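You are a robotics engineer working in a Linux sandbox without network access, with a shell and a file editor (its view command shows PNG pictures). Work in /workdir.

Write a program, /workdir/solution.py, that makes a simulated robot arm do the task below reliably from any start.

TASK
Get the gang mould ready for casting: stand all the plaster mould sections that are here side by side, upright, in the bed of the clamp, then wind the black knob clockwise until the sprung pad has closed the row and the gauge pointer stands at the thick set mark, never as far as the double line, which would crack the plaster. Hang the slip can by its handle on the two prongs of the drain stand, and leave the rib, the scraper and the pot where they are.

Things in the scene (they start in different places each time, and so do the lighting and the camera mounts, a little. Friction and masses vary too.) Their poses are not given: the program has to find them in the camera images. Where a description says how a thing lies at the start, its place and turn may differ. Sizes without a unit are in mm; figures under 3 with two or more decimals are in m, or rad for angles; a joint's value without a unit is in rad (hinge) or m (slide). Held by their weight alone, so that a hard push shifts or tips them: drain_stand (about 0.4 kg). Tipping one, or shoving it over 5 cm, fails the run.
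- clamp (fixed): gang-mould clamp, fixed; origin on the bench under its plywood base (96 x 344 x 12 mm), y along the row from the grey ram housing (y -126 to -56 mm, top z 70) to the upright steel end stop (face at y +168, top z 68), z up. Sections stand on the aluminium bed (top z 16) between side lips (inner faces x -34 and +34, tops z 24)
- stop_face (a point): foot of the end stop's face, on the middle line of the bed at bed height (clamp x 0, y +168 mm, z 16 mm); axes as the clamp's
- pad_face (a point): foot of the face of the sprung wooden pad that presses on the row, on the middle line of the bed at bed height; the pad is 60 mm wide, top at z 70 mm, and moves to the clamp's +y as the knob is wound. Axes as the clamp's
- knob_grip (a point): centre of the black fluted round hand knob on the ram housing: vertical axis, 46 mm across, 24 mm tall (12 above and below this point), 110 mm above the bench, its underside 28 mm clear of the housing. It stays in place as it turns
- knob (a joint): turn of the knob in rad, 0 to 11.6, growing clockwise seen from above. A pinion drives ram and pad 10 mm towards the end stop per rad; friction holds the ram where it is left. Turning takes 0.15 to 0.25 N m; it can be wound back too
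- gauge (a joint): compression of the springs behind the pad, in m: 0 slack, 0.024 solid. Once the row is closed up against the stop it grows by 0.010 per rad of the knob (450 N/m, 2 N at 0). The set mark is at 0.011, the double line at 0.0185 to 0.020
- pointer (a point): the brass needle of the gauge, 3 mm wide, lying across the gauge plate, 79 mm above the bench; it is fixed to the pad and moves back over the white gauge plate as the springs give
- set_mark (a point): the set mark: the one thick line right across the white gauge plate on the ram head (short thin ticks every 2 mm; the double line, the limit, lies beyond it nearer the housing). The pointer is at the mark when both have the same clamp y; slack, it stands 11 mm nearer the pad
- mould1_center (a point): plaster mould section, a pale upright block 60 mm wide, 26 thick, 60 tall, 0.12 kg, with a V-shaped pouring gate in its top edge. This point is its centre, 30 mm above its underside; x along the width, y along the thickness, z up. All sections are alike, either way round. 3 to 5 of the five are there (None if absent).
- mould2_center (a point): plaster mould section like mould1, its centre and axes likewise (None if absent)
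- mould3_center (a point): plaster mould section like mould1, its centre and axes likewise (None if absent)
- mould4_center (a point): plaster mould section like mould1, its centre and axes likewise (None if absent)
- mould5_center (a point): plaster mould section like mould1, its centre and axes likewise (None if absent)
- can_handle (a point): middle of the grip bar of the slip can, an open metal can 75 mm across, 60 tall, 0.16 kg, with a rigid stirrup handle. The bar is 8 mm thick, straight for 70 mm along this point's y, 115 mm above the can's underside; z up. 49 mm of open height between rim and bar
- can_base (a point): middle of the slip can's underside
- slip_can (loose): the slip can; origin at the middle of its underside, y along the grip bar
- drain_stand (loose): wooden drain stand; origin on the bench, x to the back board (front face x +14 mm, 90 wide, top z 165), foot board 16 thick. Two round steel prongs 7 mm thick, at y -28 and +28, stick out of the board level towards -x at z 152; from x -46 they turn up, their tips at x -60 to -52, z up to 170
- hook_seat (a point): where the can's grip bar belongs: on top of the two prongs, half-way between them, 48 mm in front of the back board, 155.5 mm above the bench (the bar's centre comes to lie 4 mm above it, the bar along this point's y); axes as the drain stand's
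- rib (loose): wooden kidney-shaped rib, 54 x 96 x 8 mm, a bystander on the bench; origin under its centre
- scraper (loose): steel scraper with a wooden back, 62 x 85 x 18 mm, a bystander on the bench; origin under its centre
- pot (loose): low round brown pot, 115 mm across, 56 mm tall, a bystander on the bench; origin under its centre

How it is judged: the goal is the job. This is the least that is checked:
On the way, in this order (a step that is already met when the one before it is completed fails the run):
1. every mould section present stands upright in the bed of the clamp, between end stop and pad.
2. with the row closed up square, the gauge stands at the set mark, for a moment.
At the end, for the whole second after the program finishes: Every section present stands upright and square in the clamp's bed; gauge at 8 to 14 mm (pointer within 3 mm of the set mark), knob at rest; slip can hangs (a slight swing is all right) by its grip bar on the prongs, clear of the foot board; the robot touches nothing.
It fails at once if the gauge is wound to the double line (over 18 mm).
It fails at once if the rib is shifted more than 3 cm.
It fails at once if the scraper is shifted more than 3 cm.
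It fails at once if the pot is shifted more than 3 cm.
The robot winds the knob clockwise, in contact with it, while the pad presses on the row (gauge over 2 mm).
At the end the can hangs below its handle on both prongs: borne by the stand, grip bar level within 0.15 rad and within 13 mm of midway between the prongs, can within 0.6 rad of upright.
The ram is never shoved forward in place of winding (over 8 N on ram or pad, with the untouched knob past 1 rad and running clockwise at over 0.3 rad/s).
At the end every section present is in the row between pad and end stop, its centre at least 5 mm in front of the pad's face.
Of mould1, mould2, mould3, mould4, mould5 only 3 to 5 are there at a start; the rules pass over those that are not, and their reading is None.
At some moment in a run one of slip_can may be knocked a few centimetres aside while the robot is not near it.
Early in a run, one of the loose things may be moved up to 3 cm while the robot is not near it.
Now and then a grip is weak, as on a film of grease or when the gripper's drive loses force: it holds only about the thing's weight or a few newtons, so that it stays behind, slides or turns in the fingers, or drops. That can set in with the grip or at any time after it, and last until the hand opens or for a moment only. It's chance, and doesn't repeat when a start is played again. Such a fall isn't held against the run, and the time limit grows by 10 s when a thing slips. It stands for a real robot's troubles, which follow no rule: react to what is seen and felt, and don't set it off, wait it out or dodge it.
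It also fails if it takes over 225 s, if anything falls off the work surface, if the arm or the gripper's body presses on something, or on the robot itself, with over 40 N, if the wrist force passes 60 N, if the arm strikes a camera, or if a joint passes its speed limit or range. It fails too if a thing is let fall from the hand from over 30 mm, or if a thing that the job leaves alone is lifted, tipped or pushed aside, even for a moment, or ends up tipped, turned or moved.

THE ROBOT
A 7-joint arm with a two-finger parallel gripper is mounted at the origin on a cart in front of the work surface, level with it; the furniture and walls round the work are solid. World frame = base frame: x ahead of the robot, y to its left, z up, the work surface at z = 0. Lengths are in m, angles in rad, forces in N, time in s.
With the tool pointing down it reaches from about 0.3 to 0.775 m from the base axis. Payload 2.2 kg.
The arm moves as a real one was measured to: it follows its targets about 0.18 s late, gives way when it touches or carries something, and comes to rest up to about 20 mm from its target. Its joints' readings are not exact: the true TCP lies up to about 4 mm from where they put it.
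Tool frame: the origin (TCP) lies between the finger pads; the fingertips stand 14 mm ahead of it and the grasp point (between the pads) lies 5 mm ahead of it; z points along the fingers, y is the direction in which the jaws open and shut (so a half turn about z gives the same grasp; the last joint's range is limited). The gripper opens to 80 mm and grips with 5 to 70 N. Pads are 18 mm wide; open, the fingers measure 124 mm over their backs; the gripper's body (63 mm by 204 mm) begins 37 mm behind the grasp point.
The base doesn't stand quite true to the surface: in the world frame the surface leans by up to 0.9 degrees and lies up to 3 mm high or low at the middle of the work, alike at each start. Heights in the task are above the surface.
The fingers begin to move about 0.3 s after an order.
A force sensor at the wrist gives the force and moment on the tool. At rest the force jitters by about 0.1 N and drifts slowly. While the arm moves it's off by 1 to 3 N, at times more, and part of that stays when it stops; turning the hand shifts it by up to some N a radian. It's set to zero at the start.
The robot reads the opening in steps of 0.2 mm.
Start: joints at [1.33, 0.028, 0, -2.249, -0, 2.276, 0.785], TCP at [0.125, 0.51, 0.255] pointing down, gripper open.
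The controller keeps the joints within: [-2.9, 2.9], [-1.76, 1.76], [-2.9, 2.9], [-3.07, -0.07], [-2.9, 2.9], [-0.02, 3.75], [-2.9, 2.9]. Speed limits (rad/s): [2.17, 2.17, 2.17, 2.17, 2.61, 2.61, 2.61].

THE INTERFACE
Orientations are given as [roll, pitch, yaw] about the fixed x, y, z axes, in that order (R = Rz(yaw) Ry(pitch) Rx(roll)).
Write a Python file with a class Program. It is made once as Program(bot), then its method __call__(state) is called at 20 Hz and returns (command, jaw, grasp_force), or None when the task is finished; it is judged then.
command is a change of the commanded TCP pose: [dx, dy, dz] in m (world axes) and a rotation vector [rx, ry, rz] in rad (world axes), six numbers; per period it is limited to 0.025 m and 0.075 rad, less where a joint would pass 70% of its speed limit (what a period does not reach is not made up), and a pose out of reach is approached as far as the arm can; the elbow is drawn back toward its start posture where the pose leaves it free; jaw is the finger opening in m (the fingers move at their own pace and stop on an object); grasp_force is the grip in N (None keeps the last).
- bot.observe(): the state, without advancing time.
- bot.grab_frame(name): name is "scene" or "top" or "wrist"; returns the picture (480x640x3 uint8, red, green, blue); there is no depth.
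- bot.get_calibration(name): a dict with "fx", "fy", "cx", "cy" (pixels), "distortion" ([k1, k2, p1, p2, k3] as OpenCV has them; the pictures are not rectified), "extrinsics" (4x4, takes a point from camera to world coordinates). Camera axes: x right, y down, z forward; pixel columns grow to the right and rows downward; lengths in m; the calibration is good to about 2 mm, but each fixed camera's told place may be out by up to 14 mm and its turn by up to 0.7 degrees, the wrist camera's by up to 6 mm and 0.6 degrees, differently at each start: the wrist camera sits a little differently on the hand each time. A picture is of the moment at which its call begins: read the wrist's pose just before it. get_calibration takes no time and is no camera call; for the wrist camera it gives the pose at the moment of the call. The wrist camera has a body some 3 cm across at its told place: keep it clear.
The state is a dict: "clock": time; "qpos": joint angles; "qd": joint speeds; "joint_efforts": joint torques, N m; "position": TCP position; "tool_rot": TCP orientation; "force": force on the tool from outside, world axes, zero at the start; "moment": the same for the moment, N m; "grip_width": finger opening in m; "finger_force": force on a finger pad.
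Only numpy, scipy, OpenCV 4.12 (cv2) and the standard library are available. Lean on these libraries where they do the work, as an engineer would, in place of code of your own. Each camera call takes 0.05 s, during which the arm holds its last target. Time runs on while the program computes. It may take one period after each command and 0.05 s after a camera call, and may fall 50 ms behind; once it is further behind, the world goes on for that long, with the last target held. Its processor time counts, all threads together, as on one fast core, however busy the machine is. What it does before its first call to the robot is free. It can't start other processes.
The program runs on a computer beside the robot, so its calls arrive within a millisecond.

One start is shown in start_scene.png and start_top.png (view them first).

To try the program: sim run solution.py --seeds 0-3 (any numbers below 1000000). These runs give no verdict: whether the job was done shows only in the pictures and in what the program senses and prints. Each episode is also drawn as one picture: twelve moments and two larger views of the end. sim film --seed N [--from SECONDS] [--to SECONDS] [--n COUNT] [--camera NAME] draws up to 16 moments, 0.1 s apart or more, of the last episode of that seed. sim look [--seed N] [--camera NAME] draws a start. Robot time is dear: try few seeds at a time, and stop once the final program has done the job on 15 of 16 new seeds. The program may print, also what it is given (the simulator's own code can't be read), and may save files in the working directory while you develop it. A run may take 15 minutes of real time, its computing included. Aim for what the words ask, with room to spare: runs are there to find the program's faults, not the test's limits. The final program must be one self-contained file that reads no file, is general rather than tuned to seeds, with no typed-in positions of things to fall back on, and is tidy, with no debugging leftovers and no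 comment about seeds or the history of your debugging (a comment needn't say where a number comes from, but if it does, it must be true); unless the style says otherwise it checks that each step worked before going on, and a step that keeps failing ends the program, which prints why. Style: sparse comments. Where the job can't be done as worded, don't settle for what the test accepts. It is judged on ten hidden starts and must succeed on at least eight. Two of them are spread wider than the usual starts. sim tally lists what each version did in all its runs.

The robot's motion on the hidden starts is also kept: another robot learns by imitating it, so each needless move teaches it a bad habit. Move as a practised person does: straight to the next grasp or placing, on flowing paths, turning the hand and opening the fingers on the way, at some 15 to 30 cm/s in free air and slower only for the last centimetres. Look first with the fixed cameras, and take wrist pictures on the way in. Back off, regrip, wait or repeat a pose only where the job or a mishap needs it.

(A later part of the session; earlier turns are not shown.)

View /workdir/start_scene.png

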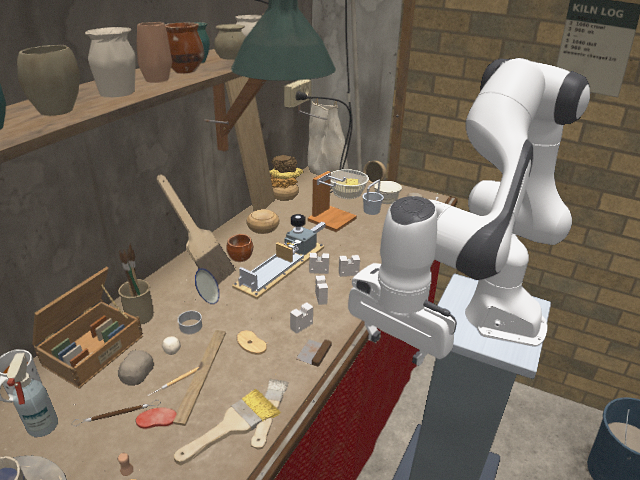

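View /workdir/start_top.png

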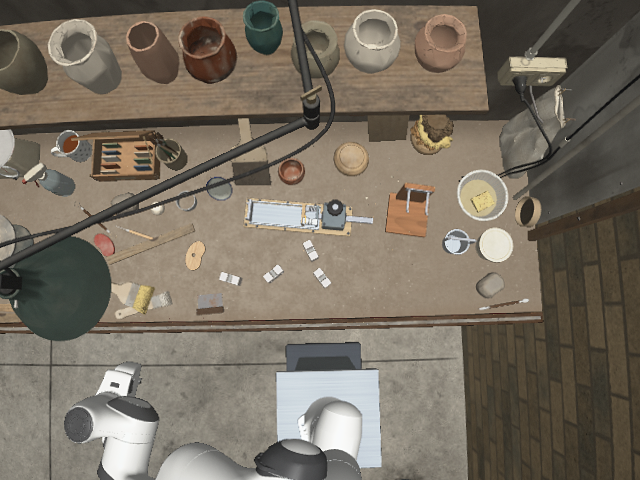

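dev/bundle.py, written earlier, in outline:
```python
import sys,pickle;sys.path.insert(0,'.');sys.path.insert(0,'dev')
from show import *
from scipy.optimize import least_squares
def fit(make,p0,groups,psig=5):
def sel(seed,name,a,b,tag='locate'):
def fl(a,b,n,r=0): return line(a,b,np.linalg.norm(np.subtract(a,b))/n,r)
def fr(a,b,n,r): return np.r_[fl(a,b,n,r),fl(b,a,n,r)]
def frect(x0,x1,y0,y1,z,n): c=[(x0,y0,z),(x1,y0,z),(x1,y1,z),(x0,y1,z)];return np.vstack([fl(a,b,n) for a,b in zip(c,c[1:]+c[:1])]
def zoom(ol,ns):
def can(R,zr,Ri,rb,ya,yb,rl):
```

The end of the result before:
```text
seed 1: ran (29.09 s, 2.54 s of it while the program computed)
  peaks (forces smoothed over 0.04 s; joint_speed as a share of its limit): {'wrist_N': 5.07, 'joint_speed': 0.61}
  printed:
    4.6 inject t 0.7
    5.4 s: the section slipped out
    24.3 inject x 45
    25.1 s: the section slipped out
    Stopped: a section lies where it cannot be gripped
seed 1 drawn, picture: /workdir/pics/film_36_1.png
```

```bash
cd /workdir && python3 dev/show.py 1 phases; python3 dev/show.py 1 notes 5 15;python3 dev/show.py 1 notes 24 30; python3 dev/show.py 1 pics 4 30 search,locate
```

View /workdir/pics/film_36_1.png

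```text
0.47  [-0.  0.  0.]
0.52 load_section/pick/fly [-0. -0. -0.]
2.27 load_section/pick/fly/until [ 2.4 -1.   0.3]
3.27 load_section/pick/grip/until [ 0.7 -1.1  0.9]
3.62 load_section/pick/grip [0.1 0.7 0.8]
3.87 load_section/place/fly [ 0.  -0.8  0.7]
4.92 load_section/place/until [ 2.1  3.2 -0.9]
5.42 let_go/release [-1.4  1.3 -2. ]
6.07 load_section/find_lost_sections/search/fly [-1.5 -0.5  1.9]
6.42 load_section/find_lost_sections/search/fly/until [-2.3 -0.7  0.1]
6.87 load_section/find_lost_sections/search/until [-1.6 -0.  -4.2]
8.26 load_section/pick/fly [ 4.7  2.1 -2.1]
8.96 load_section/pick/fly/until [-2.9 -0.2  1.5]
9.96 load_section/pick/grip/until [ 0.3  0.  -0.7]
10.31 load_section/pick/grip [-1.1 -0.8  0.3]
10.56 load_section/place/fly [-0.9 -0.5  0.6]
11.21 load_section/place/until [-0.6 -1.   3.3]
12.06 load_section/place/set_down [-0.1  1.   0.9]
13.06 load_section/place/release [ 0.6  0.3 -0.7]
13.41 load_section/pick/fly [-0.3  0.1 -3. ]
15.06 load_section/pick/fly/until [0.5 0.3 0.1]
16.01 load_section/pick/grip/until [ 1.2  0.1 -0. ]
16.36 load_section/pick/grip [ 0.1 -0.5  1.5]
16.61 load_section/place/fly [-0.5 -0.5  1.4]
18.06 load_section/place/until [0.1 0.8 0.6]
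18.86 load_section/place/set_down [-1.  -0.3 -0.2]
20.01 load_section/place/release [ 0.8 -0.8 -0.3]
20.36 load_section/pick/fly [ 0.1 -1.  -1.6]
21.56 load_section/pick/fly/until [-1.3  4.1  2.2]
22.56 load_section/pick/grip/until [-0.6  0.9  0.7]
22.91 load_section/pick/grip [-0.1  0.2  0.1]
23.22 load_section/place/fly [-0.2 -0.  -0. ]
24.67 load_section/place/fly/until [1.  1.1 1.1]
25.12 let_go/release [-1.  -0.3 -0.4]
25.72 load_section/find_lost_sections/search/fly [-0.2  0.   1.7]
25.82 load_section/find_lost_sections/search/fly/until [-0.4 -0.1  1.6]
26.32 load_section/find_lost_sections/search/until [-0.2 -1.5  1.2]
26.62  [-0.2  3.  -3.8]
5.22 held s0 [ 0.1 -0.1 52.6] [-3141.6    -0.  -1570.8] 0.07 tcp [480.  130.5  83.3] 
5.22 locate clamp [616.1  -8.4  -2.6] [ -2.3  -2.  178.8] 0.68 tcp [480.  130.5  83.3] 
5.22 gauge None
7.22 search section60 [455.2 152.6  -2.7] [   6.7   71.7 2730.8] 0.69 tcp [491.3  85.4 149.1] 
8.31 locate s0 [455.7 152.4  -2.4] [   7.2   79.2 2732.2] 0.93 tcp [492.3  85.5 149.5] 
9.01 locate s0 [455.8 153.1  -2.3] [  12.9   77.6 2745. ] 0.97 tcp [480.5 116.3 117.8] 
9.31 locate s0 [454.6 153.2  -3.4] [  25.    68.5 2751.6] 0.88 tcp [459.1 147.1  89.8] 
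9.66 locate s0 [453.5 152.7  -4.2] [  37.9   58.  2752.5] 0.88 tcp [452.  156.3  74.1] 
9.66 locate clamp [615.4  -8.5  -3.2] [ -2.7  -2.4 175.9] 0.82 tcp [452.  156.3  74.1] 
9.66 gauge None
10.61 held s0 [ 0.   0.  50.3] [-3141.6     0.  -1570.8] 0.78 tcp [452.4 156.1  45.8] 
11.36 held s0 [ 0.1  0.  50.3] [-3141.6     0.  -1570.8] 0.76 tcp [460.2 143.5  81.9] 
11.36 locate clamp [615.5  -8.6  -3. ] [ -3.3  -2.9 176.1] 0.66 tcp [460.2 143.5  81.9] 
11.36 gauge None
11.71 held s0 [ 0.1  0.  50.3] [ 3141.6     0.  -1570.8] 0.78 tcp [483.6 118.2  82.1] 
11.71 locate clamp [615.9  -8.4  -1.4] [ -4.5  -3.8 178.3] 0.68 tcp [483.6 118.2  82.1] 
11.71 gauge None
12.01 held s0 [ 0.2  0.1 50.2] [ 3141.6     0.  -1570.8] 0.72 tcp [525.8 120.6  80.7] 
12.01 locate clamp [616.5  -8.6  -2.4] [ -5.7  -4.3 176.6] 0.74 tcp [525.8 120.6  80.7] 
12.01 gauge None
12.61 held s0 [ 0.3  0.2 50.1] [ 3141.6     0.  -1570.8] 0.74 tcp [588.6 137.4  78.4] 
14.31 locate s0 [588.5 139.4  12.4] [    5.8     4.3 -2981.6] 0.82 tcp [551.4  92.2 116.2] 
24.07 held s2 [ 0.6 -0.3 50.3] [-3141.6    -0.  -1570.8] 0.8 tcp [545.6 291.5 114. ] 
24.62 held s2 [-0.3 -0.3 55.3] [ 3141.6    -0.  -1570.8] 0.62 tcp [578.8 154.7 131.3] 
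24.62 locate clamp [616.2  -8.8  -2.3] [ -8.5  -5.  176.5] 0.83 tcp [578.8 154.7 131.3] 
24.62 gauge None
24.97 held s2 [-3.4 -0.2 54.8] [ 3141.6    -0.  -1570.8] 0.15 tcp [596.6  87.6 133.4] 
24.97 locate clamp [616.4  -8.9  -2.6] [ -8.8  -5.1 176.5] 0.75 tcp [596.6  87.6 133.4] 
24.97 locate s0 [589.9 144.   14. ] [    5.8     4.1 -2925.8] 0.35 tcp [596.6  87.6 133.4] 
24.97 gauge None
26.62 search section84 [611.3  31.3   3.1] [ -0.    0.  172.5] 0.5 tcp [607.9  42.2 151.2]
```

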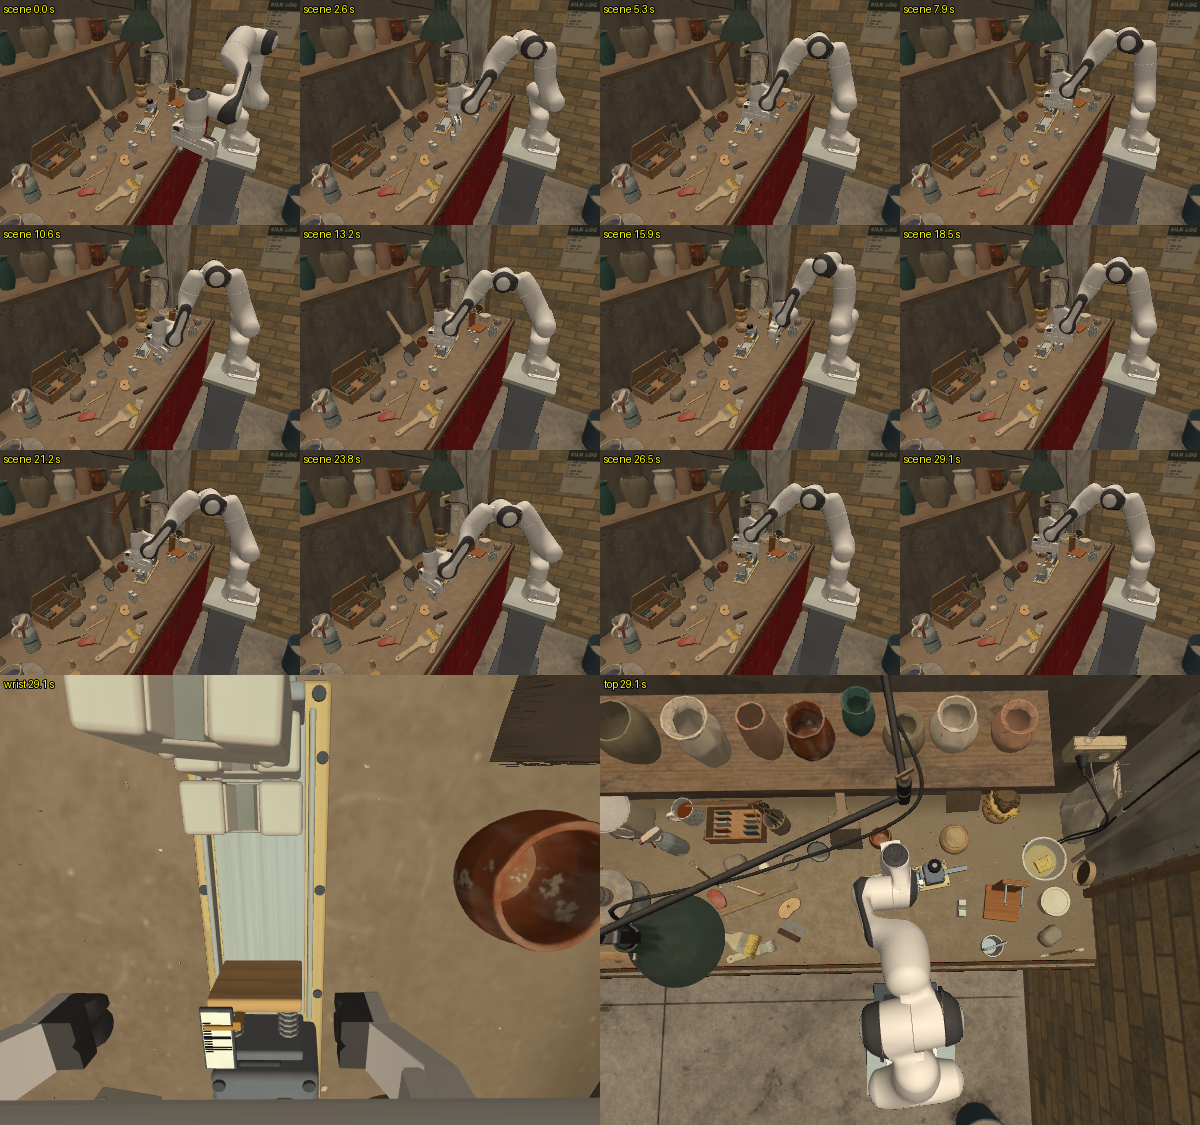

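```bash
cd /workdir && cat > dev/bs.py <<'E'
import sys;sys.path.insert(0,'dev')
from bundle import *
def sec(xo,xi,y,): return Outline(PALE,frect(-xo,-xi,-y,y,59.5,7),frect(xi,xo,-y,y,59.5,7))
def groups(f):
    log,notes=pickle.load(open(f'data/{f}.pkl','rb'));G={}
    for n in notes:
        if n['tag']=='locate' and n['a'][0][0]=='s' and n['a'][0]!='stand' and n['a'][1][2,3]<.006 and n['a'][2]>.5 and abs(rv(n['a'][1])[:2]).max()<.01:
            G.setdefault((n['a'][0],tuple((n['a'][1][:2,3]/.05).round())),[]).append(n)
    return [g for g in G.values() if len(g)>=3 and np.ptp([n['a'][1][:2,3] for n in g],axis=0).max()<.006]
ims=[]
for f in ('old4','run2','run3','run10','run21'):
    g=groups(f);print(f,len(g),sum(map(len,g)));o=fit(sec,dict(xo=29.3,xi=8.7,y=12.3),g)
    print([round(refine(mkview(n),o,n['a'][1],STANDING)[1],2) for gg in g for n in gg]);ims.append(zoom(o,[g[0][-1]]))
cv2.imwrite('dev/m.png',np.vstack([np.hstack(ims[:3]),np.hstack(ims[2:])]))
E
python3 dev/bs.py | grep -v '^\[ *-\?[0-9.]* '
```

View /workdir/dev/m.png

```text
old4 4 23
{'xo': 29.43, 'xi': 7.47, 'y': 12.76} inl 0.88 med 0.27
[np.float64(0.95), np.float64(0.84), np.float64(0.95), np.float64(0.95), np.float64(0.95), np.float64(0.93), np.float64(0.84), np.float64(0.95), np.float64(0.93), np.float64(0.91), np.float64(0.89), np.float64(0.89), np.float64(0.84), np.float64(0.84), np.float64(0.93), np.float64(0.93), np.float64(0.89), np.float64(0.91), np.float64(0.93), np.float64(0.91), np.float64(0.91), np.float64(0.91), np.float64(0.91)]
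run2 4 13
{'xo': 29.19, 'xi': 7.4, 'y': 12.56} inl 0.9 med 0.27
[np.float64(0.82), np.float64(0.95), np.float64(0.93), np.float64(0.96), np.float64(0.93), np.float64(0.93), np.float64(0.96), np.float64(0.98), np.float64(0.93), np.float64(0.95), np.float64(0.88), np.float64(0.98), np.float64(0.95)]
run3 3 12
{'xo': 29.42, 'xi': 7.47, 'y': 12.81} inl 0.89 med 0.26
[np.float64(0.93), np.float64(0.93), np.float64(0.95), np.float64(0.93), np.float64(0.89), np.float64(0.79), np.float64(0.91), np.float64(0.93), np.float64(0.89), np.float64(0.95), np.float64(0.93), np.float64(0.91)]
run10 4 15
{'xo': 29.38, 'xi': 7.5, 'y': 12.75} inl 0.88 med 0.24
[np.float64(0.95), np.float64(0.95), np.float64(0.93), np.float64(0.88), np.float64(0.9), np.float64(0.91), np.float64(0.91), np.float64(0.91), np.float64(0.88), np.float64(0.86), np.float64(0.82), np.float64(0.82), np.float64(0.95), np.float64(0.91), np.float64(0.91)]
run21 3 10
{'xo': 29.3, 'xi': 7.42, 'y': 12.82} inl 0.92 med 0.22
[np.float64(0.96), np.float64(0.94), np.float64(0.91), np.float64(0.98), np.float64(0.91), np.float64(0.91), np.float64(0.89), np.float64(0.96), np.float64(0.95), np.float64(0.95)]
```

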